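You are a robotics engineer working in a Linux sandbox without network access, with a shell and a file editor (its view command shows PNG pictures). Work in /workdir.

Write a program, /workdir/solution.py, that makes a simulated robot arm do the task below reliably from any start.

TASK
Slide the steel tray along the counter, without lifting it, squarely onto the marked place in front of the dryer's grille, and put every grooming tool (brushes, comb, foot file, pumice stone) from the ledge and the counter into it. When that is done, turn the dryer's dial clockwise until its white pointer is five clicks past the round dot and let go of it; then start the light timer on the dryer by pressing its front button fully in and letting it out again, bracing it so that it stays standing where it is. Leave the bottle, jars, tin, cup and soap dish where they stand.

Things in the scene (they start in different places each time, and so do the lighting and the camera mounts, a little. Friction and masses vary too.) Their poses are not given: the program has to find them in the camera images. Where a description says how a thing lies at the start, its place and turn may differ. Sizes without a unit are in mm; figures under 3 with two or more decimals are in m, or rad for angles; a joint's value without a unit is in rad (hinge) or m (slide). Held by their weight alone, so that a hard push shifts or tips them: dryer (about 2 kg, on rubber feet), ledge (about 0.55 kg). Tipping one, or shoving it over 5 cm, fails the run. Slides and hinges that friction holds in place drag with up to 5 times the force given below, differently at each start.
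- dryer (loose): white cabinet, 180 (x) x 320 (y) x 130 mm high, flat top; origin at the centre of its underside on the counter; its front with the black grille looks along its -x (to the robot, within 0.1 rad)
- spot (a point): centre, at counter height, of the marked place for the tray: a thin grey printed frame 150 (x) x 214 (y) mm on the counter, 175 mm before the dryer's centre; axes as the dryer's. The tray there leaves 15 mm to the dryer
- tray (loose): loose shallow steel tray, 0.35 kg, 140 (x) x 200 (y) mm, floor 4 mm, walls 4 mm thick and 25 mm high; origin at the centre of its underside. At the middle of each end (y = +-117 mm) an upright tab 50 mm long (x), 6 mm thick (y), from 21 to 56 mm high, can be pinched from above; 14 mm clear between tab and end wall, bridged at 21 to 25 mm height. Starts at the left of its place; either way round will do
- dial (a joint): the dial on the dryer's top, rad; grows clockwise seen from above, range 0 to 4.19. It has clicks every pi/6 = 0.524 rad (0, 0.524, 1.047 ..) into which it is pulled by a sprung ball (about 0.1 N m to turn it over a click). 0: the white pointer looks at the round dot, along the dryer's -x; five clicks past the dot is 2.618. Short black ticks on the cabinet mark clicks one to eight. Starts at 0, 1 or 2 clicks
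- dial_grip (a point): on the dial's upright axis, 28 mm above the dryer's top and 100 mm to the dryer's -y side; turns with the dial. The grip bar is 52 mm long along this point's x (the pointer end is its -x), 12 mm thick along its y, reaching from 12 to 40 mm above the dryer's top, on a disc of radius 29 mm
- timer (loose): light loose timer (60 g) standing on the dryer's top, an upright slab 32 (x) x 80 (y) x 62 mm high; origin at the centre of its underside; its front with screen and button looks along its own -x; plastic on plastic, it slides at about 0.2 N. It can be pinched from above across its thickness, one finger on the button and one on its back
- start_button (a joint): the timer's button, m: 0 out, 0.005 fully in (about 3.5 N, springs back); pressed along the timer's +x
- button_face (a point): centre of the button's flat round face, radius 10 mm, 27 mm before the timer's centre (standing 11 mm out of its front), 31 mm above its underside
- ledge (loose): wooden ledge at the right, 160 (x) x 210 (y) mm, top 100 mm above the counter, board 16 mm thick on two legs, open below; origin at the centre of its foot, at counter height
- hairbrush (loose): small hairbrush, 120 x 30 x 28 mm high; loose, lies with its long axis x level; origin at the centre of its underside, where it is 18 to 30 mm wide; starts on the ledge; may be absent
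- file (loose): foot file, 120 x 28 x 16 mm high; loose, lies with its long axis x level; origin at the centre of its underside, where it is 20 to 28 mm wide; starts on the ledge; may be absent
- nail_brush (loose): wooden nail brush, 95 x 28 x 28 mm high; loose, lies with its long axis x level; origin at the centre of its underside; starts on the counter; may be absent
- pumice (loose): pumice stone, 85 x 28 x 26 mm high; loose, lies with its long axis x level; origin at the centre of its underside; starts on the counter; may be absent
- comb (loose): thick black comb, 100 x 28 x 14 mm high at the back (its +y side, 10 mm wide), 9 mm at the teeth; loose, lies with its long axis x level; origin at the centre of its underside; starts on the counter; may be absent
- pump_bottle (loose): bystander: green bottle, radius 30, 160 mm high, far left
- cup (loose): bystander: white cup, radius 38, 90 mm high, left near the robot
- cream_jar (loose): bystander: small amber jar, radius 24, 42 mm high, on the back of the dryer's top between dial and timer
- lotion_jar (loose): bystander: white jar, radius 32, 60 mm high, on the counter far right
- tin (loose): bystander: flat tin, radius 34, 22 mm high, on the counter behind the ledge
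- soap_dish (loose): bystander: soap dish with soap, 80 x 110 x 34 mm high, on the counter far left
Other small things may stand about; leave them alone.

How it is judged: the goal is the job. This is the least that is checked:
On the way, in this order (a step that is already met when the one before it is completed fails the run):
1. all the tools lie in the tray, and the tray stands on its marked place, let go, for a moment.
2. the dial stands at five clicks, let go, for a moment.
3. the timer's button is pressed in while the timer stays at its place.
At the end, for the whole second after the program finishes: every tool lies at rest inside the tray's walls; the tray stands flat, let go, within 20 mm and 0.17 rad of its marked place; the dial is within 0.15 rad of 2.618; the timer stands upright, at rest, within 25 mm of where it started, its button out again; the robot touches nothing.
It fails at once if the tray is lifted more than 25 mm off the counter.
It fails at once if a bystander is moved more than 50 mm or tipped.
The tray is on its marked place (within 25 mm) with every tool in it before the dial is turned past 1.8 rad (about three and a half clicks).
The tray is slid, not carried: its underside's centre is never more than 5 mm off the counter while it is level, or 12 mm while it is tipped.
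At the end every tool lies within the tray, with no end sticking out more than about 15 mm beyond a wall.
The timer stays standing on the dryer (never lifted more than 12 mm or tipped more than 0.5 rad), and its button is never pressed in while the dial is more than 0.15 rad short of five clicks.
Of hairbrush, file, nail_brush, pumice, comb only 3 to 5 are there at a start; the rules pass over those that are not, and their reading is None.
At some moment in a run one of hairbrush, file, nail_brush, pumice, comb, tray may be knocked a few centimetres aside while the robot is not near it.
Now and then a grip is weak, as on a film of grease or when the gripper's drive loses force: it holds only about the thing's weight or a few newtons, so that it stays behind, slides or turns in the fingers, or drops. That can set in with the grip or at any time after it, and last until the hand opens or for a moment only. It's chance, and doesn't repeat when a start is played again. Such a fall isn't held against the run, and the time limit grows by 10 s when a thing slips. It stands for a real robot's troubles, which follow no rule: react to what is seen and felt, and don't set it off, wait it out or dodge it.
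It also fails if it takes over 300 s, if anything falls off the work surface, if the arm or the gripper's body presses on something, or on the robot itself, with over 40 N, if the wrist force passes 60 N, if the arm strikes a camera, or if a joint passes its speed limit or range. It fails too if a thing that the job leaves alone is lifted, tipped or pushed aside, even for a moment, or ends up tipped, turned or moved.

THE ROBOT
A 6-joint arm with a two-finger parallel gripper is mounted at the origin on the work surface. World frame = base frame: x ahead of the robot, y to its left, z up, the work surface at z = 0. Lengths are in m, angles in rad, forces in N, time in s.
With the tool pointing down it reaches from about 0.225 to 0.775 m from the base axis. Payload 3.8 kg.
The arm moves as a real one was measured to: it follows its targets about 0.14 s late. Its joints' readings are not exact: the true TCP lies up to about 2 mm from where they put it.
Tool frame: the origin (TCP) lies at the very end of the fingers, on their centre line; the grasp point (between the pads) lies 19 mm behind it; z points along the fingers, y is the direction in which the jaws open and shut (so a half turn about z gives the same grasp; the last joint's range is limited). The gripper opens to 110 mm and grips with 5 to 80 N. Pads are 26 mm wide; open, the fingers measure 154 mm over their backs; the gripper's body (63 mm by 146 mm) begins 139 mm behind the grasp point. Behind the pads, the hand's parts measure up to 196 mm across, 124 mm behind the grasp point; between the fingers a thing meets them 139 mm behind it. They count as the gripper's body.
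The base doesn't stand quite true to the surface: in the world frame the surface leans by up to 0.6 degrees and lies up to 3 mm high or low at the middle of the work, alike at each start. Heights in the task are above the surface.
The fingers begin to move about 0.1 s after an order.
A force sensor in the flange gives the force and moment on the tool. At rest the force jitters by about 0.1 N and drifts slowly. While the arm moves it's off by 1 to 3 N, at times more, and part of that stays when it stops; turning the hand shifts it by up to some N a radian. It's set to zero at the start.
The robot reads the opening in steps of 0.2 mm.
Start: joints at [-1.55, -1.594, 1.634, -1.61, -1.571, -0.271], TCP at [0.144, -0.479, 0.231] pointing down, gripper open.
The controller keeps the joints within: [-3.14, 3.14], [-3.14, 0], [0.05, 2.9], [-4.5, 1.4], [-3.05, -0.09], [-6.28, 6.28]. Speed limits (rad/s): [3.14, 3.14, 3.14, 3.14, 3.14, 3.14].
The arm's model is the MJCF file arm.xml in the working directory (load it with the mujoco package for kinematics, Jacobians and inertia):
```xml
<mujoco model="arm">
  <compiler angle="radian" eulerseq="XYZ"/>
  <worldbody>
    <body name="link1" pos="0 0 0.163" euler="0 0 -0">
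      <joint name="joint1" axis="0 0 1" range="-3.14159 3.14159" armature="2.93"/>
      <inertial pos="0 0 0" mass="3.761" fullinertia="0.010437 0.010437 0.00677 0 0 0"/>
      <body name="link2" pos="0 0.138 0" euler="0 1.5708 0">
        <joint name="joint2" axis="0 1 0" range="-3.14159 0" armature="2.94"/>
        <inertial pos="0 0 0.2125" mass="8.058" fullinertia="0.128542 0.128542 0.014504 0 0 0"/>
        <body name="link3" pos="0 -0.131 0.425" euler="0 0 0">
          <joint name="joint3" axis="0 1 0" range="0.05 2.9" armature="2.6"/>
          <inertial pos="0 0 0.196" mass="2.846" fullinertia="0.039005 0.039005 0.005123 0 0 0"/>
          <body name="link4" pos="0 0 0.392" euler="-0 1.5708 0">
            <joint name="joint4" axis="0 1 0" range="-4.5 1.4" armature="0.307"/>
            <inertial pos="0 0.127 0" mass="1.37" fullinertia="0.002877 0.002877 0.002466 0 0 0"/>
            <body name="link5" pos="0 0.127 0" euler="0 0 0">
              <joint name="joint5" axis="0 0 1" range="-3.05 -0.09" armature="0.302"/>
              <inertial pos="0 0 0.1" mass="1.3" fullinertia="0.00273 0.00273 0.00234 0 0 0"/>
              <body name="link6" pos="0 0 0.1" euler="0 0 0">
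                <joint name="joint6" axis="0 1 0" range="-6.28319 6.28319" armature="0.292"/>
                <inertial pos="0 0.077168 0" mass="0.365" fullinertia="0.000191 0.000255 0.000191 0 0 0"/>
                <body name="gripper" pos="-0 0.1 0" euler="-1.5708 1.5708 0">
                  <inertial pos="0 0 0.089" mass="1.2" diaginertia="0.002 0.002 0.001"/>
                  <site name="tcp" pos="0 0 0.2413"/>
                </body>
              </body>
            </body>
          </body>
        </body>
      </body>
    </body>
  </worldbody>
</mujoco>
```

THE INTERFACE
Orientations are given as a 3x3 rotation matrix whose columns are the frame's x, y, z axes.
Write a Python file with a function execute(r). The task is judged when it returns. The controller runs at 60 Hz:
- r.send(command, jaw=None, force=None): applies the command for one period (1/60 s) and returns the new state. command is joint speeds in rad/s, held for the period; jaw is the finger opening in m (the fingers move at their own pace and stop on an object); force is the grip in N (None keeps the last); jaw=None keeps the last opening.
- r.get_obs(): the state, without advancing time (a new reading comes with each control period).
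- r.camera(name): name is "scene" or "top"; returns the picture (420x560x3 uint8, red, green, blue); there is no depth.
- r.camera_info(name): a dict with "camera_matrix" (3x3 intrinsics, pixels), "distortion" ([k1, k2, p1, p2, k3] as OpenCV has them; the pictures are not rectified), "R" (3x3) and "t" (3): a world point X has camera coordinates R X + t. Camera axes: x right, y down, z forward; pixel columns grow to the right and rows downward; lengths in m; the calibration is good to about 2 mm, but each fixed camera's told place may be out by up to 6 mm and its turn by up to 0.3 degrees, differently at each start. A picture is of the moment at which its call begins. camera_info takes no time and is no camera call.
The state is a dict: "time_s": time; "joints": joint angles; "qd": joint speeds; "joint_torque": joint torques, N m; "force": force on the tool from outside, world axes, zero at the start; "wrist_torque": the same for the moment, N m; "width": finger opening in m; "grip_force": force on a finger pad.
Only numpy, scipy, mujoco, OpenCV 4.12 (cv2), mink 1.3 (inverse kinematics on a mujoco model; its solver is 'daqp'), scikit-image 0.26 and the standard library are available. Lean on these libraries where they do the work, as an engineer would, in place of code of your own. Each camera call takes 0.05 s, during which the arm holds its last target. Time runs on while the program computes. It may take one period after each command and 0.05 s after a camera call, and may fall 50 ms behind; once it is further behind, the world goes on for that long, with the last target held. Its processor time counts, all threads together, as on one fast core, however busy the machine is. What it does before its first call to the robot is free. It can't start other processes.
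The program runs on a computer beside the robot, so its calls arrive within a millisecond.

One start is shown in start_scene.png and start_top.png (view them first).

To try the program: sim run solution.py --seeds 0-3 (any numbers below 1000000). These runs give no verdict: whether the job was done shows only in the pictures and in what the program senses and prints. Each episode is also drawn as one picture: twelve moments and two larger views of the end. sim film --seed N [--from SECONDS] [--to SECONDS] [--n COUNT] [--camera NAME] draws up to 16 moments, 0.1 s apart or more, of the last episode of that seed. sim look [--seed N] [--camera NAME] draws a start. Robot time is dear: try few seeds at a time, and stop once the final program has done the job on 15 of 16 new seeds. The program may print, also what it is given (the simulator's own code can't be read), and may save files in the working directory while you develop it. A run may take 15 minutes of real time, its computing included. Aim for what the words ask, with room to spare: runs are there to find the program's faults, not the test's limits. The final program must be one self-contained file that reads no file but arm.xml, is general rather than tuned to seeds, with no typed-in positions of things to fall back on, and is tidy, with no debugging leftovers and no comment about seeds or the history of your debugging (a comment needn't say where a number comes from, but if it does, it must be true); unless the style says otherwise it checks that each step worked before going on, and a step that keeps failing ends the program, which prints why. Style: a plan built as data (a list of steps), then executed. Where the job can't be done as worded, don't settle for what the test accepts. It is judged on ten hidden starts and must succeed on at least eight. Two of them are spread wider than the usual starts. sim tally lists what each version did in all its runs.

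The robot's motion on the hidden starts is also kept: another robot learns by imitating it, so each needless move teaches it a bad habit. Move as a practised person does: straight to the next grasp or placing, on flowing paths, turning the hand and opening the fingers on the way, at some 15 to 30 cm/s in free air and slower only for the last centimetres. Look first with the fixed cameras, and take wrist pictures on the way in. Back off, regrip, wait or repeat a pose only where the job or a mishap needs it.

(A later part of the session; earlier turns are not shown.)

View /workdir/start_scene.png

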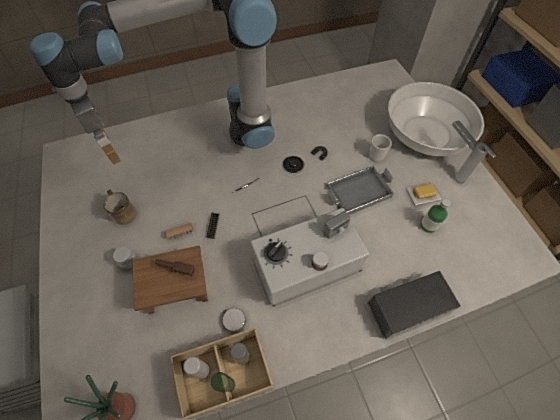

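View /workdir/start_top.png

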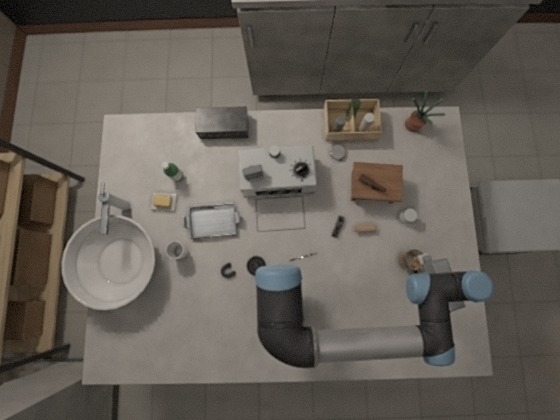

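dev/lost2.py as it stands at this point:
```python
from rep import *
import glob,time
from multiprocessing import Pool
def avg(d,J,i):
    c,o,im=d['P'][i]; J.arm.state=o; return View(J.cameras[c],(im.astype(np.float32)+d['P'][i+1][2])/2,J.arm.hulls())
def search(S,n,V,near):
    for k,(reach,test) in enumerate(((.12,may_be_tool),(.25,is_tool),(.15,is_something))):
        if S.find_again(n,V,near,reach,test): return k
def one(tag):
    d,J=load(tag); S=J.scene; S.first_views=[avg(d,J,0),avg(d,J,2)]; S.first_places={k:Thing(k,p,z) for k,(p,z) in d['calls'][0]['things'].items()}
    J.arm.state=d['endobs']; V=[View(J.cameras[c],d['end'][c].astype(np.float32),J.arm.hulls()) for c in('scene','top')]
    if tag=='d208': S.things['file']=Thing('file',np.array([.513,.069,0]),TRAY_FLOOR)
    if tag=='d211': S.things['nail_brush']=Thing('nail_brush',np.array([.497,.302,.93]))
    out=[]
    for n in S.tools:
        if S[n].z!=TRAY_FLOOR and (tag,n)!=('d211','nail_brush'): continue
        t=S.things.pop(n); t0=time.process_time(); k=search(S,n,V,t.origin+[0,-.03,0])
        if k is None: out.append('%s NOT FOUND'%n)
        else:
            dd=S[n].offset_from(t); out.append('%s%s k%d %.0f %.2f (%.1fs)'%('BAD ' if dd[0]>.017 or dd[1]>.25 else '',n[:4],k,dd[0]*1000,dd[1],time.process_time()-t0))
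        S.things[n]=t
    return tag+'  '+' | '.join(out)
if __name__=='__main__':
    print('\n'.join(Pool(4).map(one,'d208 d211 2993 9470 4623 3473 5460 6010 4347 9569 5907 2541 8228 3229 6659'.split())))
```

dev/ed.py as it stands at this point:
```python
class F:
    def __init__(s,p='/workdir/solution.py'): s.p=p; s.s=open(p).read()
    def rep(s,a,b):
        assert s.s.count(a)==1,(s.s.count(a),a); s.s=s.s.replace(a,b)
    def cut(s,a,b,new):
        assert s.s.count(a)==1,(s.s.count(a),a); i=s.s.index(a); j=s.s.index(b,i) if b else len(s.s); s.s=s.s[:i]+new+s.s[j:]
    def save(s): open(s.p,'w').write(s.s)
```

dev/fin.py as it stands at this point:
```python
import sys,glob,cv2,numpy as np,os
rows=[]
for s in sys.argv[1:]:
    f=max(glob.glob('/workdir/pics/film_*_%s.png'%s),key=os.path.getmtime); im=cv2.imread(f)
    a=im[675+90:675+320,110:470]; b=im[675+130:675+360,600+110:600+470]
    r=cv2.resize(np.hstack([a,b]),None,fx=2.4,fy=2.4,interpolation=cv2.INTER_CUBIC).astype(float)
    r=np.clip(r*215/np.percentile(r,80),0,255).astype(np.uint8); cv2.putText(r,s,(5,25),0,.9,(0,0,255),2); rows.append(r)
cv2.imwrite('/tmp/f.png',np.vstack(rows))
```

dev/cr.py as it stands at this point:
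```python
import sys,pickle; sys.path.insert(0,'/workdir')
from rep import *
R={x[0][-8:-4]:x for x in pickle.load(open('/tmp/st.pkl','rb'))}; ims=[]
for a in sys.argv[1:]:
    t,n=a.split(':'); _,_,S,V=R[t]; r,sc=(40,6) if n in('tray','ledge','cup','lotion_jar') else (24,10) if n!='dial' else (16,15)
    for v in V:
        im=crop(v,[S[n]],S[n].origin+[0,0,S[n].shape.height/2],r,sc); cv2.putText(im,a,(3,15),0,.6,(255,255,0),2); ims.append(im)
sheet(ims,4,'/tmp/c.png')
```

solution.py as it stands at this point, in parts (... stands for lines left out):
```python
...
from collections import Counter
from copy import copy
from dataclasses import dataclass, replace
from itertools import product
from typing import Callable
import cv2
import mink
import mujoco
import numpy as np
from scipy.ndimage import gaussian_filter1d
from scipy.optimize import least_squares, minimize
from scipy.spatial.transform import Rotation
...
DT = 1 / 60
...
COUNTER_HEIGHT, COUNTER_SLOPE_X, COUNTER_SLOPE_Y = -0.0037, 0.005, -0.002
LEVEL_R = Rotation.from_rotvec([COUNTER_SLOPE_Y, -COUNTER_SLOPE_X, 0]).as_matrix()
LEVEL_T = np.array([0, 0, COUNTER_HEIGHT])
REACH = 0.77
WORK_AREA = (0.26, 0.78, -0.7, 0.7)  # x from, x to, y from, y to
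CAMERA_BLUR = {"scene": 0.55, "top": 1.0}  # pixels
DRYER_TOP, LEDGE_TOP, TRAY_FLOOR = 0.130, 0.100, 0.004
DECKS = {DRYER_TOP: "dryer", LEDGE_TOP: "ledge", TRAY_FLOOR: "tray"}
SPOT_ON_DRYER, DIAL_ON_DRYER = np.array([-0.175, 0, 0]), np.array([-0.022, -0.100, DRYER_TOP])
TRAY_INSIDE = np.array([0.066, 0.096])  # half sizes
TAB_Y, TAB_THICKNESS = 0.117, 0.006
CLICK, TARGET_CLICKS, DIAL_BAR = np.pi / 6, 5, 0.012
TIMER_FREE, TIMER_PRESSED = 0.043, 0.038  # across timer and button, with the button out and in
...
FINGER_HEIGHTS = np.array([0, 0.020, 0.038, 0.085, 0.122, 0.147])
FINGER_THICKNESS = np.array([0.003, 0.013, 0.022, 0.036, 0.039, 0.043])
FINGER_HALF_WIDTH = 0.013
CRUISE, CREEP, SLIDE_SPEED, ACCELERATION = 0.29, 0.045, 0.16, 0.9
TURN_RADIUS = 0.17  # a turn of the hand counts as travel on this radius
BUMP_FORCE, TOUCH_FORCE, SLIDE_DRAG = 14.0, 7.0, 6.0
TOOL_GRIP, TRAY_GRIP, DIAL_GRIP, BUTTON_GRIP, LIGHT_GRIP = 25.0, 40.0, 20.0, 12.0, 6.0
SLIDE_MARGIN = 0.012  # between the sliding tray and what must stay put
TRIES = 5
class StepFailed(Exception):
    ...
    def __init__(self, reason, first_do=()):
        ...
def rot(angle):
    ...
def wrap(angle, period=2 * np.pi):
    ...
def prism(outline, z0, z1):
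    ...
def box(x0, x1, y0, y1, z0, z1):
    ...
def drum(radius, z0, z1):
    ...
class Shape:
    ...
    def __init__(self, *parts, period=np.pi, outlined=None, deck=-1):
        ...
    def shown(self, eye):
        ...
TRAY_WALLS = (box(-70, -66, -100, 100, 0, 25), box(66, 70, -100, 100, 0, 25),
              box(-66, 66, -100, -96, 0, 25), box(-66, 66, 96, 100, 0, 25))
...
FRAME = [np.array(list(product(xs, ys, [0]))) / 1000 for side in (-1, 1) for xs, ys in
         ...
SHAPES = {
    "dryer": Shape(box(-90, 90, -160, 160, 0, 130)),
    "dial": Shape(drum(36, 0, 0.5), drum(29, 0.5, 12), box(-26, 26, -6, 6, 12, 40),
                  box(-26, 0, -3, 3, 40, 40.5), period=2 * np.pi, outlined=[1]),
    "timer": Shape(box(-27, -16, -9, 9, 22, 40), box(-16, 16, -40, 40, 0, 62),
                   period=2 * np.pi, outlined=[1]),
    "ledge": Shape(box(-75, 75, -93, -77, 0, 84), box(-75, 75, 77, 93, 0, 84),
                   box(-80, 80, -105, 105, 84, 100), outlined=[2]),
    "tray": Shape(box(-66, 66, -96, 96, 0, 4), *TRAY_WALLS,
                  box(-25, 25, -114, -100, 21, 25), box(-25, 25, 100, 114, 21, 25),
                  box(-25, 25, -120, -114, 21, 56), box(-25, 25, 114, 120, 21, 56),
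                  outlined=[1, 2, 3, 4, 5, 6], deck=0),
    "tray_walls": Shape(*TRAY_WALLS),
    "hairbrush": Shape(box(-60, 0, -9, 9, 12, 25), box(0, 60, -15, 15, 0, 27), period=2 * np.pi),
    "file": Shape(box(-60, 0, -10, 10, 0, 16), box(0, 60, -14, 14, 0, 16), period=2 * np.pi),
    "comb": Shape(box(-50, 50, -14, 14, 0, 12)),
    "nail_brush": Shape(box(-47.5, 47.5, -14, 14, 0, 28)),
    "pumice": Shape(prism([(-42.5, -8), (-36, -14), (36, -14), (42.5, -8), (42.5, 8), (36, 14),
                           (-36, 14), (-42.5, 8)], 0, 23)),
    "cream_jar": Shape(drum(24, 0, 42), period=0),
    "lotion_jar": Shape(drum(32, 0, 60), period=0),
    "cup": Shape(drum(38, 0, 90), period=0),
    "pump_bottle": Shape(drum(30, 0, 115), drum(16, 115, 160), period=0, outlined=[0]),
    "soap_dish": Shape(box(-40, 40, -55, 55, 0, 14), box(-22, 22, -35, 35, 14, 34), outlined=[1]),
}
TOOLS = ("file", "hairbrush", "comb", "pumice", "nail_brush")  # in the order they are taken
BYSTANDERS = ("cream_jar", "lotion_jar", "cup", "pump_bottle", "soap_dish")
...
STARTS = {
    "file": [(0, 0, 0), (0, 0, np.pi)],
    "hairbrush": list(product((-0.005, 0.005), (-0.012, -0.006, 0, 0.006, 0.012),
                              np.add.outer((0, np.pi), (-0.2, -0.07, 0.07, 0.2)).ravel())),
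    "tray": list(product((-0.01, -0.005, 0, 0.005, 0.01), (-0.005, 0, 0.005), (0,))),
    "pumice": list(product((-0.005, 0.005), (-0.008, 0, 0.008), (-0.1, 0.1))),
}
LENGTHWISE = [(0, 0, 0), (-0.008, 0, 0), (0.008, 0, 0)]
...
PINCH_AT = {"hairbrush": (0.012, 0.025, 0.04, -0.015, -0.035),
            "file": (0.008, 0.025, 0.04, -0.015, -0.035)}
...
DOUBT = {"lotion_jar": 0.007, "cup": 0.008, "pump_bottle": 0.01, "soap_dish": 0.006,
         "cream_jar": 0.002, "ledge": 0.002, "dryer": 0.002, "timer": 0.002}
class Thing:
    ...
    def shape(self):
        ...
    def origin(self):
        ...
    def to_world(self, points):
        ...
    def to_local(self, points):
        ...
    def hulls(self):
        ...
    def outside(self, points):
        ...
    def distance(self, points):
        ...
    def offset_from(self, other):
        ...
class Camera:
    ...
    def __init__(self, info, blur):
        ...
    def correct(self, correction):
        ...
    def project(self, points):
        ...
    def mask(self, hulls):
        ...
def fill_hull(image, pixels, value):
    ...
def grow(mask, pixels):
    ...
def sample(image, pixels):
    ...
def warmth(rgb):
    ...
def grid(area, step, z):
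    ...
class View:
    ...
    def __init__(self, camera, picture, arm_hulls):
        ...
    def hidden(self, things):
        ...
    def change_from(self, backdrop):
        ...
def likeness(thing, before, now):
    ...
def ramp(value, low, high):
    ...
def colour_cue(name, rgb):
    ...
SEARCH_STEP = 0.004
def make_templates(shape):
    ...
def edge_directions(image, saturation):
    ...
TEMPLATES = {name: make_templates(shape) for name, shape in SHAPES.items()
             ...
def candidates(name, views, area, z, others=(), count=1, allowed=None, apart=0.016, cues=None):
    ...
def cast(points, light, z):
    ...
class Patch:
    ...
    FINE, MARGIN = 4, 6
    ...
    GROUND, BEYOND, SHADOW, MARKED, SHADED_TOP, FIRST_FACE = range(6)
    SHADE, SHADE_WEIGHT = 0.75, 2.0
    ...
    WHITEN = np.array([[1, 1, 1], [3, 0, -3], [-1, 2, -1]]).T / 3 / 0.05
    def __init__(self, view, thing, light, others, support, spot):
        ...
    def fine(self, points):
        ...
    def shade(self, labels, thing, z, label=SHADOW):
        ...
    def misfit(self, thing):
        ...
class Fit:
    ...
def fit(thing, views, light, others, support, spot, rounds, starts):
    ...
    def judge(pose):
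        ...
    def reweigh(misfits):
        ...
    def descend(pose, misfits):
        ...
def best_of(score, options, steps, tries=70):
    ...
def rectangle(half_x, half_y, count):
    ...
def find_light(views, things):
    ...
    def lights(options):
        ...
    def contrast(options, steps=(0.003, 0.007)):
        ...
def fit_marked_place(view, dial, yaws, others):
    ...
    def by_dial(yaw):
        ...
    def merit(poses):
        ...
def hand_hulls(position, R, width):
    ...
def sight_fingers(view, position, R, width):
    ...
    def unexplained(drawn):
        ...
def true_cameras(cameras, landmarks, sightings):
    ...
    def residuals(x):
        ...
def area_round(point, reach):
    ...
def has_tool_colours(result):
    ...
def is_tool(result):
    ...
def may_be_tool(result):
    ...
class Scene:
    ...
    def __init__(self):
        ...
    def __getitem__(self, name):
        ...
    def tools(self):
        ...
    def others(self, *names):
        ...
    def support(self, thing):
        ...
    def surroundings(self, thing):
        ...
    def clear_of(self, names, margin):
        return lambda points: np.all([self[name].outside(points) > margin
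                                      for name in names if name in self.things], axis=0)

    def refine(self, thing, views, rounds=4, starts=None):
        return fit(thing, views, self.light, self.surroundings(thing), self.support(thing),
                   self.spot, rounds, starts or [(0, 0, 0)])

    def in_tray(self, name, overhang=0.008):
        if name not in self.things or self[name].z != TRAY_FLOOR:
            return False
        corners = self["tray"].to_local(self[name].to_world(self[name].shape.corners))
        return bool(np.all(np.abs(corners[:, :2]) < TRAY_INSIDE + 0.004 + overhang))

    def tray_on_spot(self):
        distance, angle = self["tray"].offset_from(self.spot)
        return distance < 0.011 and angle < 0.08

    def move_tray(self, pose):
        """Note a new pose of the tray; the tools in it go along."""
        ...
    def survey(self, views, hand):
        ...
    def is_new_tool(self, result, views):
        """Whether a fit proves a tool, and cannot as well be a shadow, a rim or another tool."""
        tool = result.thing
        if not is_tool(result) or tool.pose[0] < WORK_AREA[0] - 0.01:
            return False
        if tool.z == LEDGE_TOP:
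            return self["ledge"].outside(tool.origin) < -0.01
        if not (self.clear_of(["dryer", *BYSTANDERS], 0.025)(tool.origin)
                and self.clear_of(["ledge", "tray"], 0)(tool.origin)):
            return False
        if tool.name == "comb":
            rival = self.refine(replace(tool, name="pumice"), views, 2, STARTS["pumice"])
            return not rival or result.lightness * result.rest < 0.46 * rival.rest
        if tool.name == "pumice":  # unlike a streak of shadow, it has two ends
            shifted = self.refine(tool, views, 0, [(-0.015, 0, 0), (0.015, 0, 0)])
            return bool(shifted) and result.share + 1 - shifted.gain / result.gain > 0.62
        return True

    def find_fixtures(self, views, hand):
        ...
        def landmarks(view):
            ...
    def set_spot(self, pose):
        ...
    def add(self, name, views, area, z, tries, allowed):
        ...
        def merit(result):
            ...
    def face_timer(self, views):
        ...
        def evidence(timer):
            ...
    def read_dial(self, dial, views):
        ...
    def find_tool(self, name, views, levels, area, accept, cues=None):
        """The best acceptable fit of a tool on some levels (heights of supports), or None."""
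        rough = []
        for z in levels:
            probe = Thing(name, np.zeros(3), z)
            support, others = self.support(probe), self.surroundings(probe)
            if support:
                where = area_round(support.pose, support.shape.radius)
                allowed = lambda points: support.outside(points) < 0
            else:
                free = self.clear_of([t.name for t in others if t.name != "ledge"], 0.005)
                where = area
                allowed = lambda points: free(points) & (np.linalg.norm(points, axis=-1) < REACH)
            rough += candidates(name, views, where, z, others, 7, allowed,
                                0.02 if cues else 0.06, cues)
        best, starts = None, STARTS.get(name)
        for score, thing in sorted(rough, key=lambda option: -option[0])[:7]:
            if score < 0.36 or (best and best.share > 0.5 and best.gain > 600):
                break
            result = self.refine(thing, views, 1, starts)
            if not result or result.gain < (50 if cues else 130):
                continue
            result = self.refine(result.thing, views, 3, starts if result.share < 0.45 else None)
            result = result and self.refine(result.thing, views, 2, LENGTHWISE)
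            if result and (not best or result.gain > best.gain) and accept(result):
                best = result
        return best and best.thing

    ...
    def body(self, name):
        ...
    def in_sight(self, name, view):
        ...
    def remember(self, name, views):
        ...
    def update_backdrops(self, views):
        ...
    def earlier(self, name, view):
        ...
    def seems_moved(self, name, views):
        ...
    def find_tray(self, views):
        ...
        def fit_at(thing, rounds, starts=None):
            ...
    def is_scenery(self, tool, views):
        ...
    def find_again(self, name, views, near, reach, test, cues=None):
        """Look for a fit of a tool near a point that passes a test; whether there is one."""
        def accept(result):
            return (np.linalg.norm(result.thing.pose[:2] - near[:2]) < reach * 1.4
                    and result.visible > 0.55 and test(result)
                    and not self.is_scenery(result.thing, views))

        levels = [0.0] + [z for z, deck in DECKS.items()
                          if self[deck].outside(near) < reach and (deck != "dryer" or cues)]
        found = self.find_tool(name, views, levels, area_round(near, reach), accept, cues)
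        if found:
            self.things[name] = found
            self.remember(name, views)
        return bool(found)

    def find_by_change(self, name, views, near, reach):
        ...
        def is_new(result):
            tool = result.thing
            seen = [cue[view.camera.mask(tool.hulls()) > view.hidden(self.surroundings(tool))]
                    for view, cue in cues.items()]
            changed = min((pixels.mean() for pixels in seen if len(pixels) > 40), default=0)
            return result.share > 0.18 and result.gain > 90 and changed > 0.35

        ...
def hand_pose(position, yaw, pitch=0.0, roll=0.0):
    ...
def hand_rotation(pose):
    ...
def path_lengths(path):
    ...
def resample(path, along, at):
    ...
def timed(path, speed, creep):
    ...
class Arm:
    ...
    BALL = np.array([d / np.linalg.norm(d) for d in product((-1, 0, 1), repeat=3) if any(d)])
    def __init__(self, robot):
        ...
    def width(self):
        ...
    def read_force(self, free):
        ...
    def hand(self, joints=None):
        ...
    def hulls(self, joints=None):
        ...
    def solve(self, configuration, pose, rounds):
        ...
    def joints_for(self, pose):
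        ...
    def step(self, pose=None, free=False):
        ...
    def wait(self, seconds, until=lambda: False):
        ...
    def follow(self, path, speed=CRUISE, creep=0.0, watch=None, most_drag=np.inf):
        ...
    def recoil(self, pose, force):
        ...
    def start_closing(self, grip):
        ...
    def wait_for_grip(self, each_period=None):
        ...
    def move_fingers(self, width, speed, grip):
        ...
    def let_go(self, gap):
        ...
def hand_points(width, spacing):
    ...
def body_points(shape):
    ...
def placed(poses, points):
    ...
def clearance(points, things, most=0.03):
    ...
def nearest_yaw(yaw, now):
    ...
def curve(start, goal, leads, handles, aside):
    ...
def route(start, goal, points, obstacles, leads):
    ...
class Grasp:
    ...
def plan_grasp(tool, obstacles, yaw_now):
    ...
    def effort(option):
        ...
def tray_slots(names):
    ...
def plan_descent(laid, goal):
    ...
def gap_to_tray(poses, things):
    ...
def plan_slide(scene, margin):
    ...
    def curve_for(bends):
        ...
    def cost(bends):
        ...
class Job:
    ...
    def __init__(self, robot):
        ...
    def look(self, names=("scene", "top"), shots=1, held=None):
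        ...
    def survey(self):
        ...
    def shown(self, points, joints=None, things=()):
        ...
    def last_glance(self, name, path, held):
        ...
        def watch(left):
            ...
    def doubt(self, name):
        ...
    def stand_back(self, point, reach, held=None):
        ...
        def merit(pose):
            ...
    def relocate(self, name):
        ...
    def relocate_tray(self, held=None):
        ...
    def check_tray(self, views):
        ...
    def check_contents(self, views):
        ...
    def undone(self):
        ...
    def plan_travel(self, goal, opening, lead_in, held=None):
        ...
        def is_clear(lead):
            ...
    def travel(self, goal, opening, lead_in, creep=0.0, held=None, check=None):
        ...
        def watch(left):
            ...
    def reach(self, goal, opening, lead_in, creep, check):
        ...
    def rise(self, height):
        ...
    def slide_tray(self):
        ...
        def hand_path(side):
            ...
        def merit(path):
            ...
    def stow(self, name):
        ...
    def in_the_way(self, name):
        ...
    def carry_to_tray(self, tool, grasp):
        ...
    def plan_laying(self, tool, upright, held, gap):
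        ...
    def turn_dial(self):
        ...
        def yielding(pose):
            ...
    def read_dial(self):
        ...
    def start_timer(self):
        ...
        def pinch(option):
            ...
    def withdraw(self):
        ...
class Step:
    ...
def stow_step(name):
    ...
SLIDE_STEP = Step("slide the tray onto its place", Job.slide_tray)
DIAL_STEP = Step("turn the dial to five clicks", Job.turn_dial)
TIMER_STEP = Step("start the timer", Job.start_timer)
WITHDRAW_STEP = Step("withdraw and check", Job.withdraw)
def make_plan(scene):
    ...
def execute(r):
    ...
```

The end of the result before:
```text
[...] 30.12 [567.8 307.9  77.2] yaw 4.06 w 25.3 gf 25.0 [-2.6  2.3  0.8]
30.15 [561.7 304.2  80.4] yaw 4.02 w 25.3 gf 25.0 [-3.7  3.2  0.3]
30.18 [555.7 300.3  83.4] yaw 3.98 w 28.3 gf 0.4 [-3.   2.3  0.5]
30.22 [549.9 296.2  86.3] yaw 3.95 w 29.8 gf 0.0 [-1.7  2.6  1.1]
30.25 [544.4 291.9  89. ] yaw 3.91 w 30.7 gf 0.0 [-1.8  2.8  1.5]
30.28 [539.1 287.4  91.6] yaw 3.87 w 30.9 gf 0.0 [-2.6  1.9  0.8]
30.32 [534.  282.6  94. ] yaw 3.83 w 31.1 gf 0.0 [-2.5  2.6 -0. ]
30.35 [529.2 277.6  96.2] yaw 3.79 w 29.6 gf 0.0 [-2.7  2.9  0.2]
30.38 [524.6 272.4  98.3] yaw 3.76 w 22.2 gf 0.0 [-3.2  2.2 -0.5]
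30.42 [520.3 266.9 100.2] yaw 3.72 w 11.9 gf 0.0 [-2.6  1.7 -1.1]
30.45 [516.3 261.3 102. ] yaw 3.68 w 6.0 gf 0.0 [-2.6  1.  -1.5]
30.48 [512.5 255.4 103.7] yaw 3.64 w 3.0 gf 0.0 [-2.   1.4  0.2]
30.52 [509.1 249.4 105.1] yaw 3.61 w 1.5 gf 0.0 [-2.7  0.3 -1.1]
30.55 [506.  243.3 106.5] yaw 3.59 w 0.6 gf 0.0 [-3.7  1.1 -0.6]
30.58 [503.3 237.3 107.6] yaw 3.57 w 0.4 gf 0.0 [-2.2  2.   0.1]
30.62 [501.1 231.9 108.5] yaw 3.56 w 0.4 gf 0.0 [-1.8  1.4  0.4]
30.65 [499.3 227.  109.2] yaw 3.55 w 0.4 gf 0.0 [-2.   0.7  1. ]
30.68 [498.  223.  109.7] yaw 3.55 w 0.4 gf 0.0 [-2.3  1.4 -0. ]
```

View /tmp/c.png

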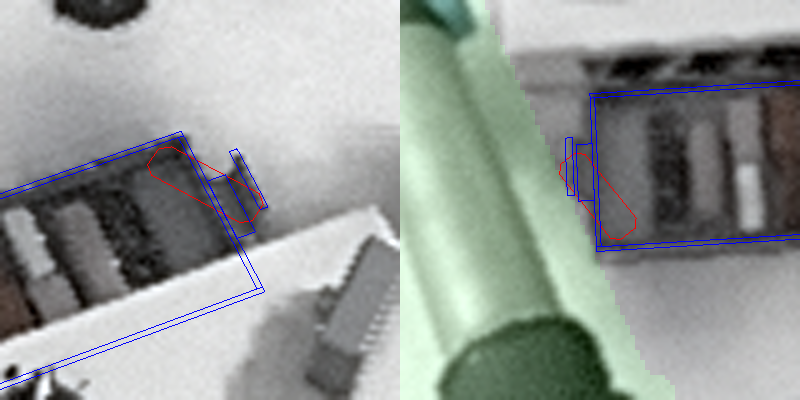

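```bash
cd /workdir && export OPENBLAS_NUM_THREADS=1 OMP_NUM_THREADS=1 PYTHONUNBUFFERED=1 && cat > dev/lost6.py <<'E'
from lost2 import *
import solution as so
d,J=load('d211b'); S=J.scene; S.first_views=[avg(d,J,0),avg(d,J,2)]; S.first_places={k:Thing(k,p,z) for k,(p,z) in d['calls'][0]['things'].items()}
S.update_backdrops(S.first_views)
for c in d['calls']:
    if c['name']=='tray' and c['nv']==2:
        print(c['t'],c['pic'],c['moved'])
        if c['t']<31: S.update_backdrops([view(d,J,i) for i in range(c['pic']-2,c['pic'])])
        else: V=[avg(d,J,c['pic']-4),avg(d,J,c['pic']-2)]; break
cand=so.candidates
def c2(*a,**k):
    r=cand(*a,**k); print(a[3],[(round(float(s),2),t.pose.round(2).tolist()) for s,t in r]); return r
so.candidates=c2
print(S.find_by_change('nail_brush',V,np.array([.555,.3,0]),.14), S.things.get('nail_brush')); S.things.pop('nail_brush',None)
print(S.find_by_change('nail_brush',V,np.array([.498,.223,0]),.14), S.things.get('nail_brush'))
ims=[]
for v in V:
    at=np.array([.5,.25,0]); ims.append(crop(v,[],at,60,4)); w=copy(v); w.rgb=np.dstack([v.change_from(S.backdrops[v.camera])]*3); ims.append(crop(w,[],at,60,4))
sheet(ims,4,'/tmp/c.png')
E
python dev/lost6.py
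```

View /tmp/c.png

```text
11.3 10 False
14.975 15 False
20.525 19 False
24.0667 24 False
29.15 28 False
32.2167 34 True
0.0 [(0.47, [0.64, 0.32, 1.14]), (0.43, [0.52, 0.29, 0.86]), (0.38, [0.5, 0.3, 1.29]), (0.35, [0.65, 0.34, 1.29]), (0.35, [0.63, 0.3, 1.14]), (0.32, [0.56, 0.2, 2.28]), (0.32, [0.62, 0.31, 1.86])]
0.13 [(0.39, [0.74, 0.15, 1.57]), (0.39, [0.76, 0.15, 1.57]), (0.32, [0.76, 0.17, 1.43]), (0.3, [0.74, 0.17, 2.14]), (0.3, [0.6, -0.06, 1.43]), (0.27, [0.74, 0.19, 2.71]), (0.27, [0.6, 0.14, 2.71])]
0.004 [(0.73, [0.49, 0.0, 0.0]), (0.63, [0.52, 0.19, 0.0]), (0.62, [0.51, 0.0, 0.0]), (0.6, [0.47, 0.0, 0.0]), (0.56, [0.47, -0.04, 0.0]), (0.53, [0.46, 0.13, 1.71]), (0.53, [0.49, 0.15, 0.0])]
False None
0.0 [(0.44, [0.63, 0.31, 1.14]), (0.4, [0.52, 0.29, 0.86]), (0.37, [0.5, 0.3, 0.86]), (0.34, [0.63, 0.3, 1.14]), (0.33, [0.56, 0.2, 2.28]), (0.31, [0.61, 0.32, 1.86]), (0.29, [0.58, 0.21, 0.57])]
0.13 [(0.39, [0.74, 0.15, 1.57]), (0.39, [0.76, 0.15, 1.57]), (0.32, [0.76, 0.17, 1.43]), (0.3, [0.74, 0.17, 2.14]), (0.3, [0.6, -0.06, 1.43]), (0.27, [0.74, 0.19, 2.71]), (0.27, [0.6, 0.14, 2.71])]
0.004 [(0.73, [0.49, 0.0, 0.0]), (0.63, [0.52, 0.19, 0.0]), (0.62, [0.51, 0.0, 0.0]), (0.6, [0.47, 0.0, 0.0]), (0.56, [0.47, -0.04, 0.0]), (0.53, [0.46, 0.13, 1.71]), (0.53, [0.49, 0.15, 0.0])]
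False None
```

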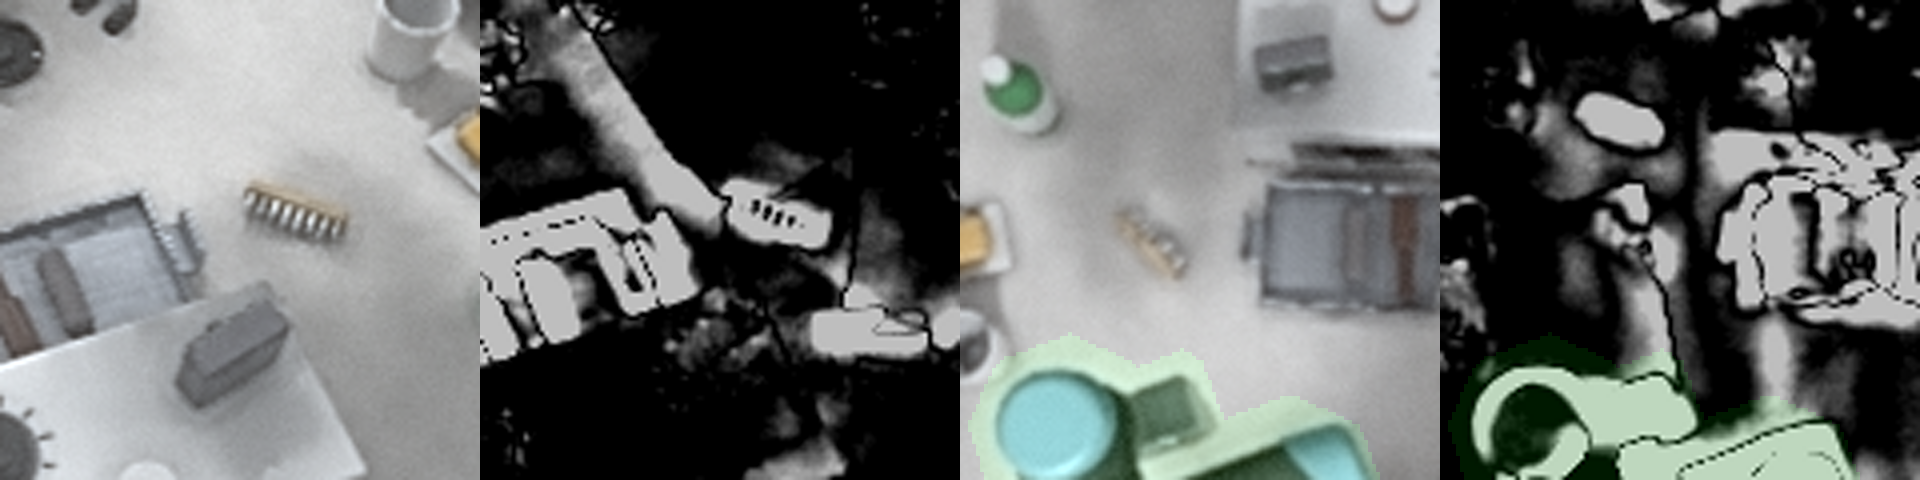

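```bash
cd /workdir/dev && export OPENBLAS_NUM_THREADS=1 OMP_NUM_THREADS=1 PYTHONUNBUFFERED=1 && cat > e25.py <<'E'
from ed import F
f=F()
f.rep('''key=lambda option: -option[0])[:7]:
            if score < 0.36 or (best''','''key=lambda option: -option[0]):
            if score < (0.3 if cues else 0.36) or (best''')
f.rep('changed > 0.35','changed > 0.28')
f.cut('    def in_tray(self','    def tray_on_spot','''    def within_walls(self, tool, overhang):
        corners = self["tray"].to_local(tool.to_world(tool.shape.corners))
        return bool(np.all(np.abs(corners[:, :2]) < SHAPES["tray_walls"].half + overhang))

    def in_tray(self, name, overhang=0.008):
        return (name in self.things and self[name].z == TRAY_FLOOR
                and self.within_walls(self[name], overhang))

''')
f.cut('''            return (np.linalg.norm(result.thing.pose[:2] - near[:2]) < reach * 1.4''','''        levels = [0.0] + [z''','''            tool = result.thing
            if tool.z == TRAY_FLOOR and not cues and not self.within_walls(tool, 0.012):
                return False  # by its looks alone, a tab can pass for a tool across the wall
            return (np.linalg.norm(tool.pose[:2] - near[:2]) < reach * 1.4 and result.visible > 0.55
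                    and test(result) and not self.is_scenery(tool, views))

''')
f.save()
E
python e25.py; cd ..; python dev/lost6.py | grep -v '^0'; python dev/lost4.py | grep -E 'BAD|NONE NONE'; sim run dev/wrapd.py --seeds 211,212 2>&1 | tail -60; python dev/fin.py 211 212; ls data/d*
```

View /tmp/f.png

```text
11.3 10 False
14.975 15 False
20.525 19 False
24.0667 24 False
29.15 28 False
32.2167 34 True
True Thing(name='nail_brush', pose=array([0.49724735, 0.30299142, 0.92843664]), z=0.0)
True Thing(name='nail_brush', pose=array([0.49725081, 0.30301371, 0.93156159]), z=0.0)
d211  hair 2,0.01 2,0.01 | pumi BAD30,0.03 BAD33,0.18 | nail NONE 1,0.01
9569  file NONE 1,0.00 | hair NONE 3,0.02 | comb 3,0.01 3,0.01 | pumi NONE BAD63,0.01 | nail 3,0.01 3,0.01
5907  hair 5,0.04 5,0.02 | pumi NONE BAD22,0.09 | nail 3,0.01 3,0.01
seed 211: ran (50.93 s, 4.72 s of it while the program computed)
  peaks (forces smoothed over 0.04 s; joint_speed as a share of its limit): {'wrist_N': 6.65, 'joint_speed': 0.46}
  printed:
      9.3 s  done: slide the tray onto its place
       [test drop at 12.5] [ 0.535 -0.146  0.162]
     13.2 s  could not put the hairbrush in the tray: the tool slipped out of the fingers
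     18.1 s  done: put the hairbrush in the tray
       [test drop at 21.9] [ 0.448 -0.16   0.101]
     22.6 s  could not put the pumice in the tray: the tool slipped out of the fingers
     26.7 s  done: put the pumice in the tray
       [test drop at 30.2] [0.552 0.299 0.085]
     30.8 s  could not put the nail_brush in the tray: the tool slipped out of the fingers
     35.1 s  done: put the nail_brush in the tray
     35.1 s  could not turn the dial to five clicks: the tray is not ready
     37.6 s  done: slide the tray onto its place
     43.3 s  done: turn the dial to five clicks
     46.9 s  done: start the timer
     48.7 s  done: withdraw and check
    log 4818
seed 212: ran (56.77 s, 6.45 s of it while the program computed)
  peaks (forces smoothed over 0.04 s; joint_speed as a share of its limit): {'wrist_N': 9.37, 'joint_speed': 0.41}
  printed:
      8.5 s  done: slide the tray onto its place
       [test drop at 11.9] [ 0.524 -0.177  0.13 ]
     12.6 s  could not put the file in the tray: the tool slipped out of the fingers
     22.3 s  done: put the file in the tray
       [test drop at 26.1] [0.499 0.186 0.081]
     26.8 s  could not put the comb in the tray: the tool slipped out of the fingers
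     33.0 s  done: put the comb in the tray
       [test drop at 36.5] [ 0.367 -0.249  0.07 ]
     37.2 s  could not put the pumice in the tray: the tool slipped out of the fingers
     44.5 s  done: put the pumice in the tray
     49.3 s  done: turn the dial to five clicks
     53.0 s  done: start the timer
     54.8 s  done: withdraw and check
    log 8099
seed 211 drawn, picture: /workdir/pics/film_200_211.png
seed 212 drawn, picture: /workdir/pics/film_200_212.png
2 run
data/d4818.pkl
data/d8099.pkl
```

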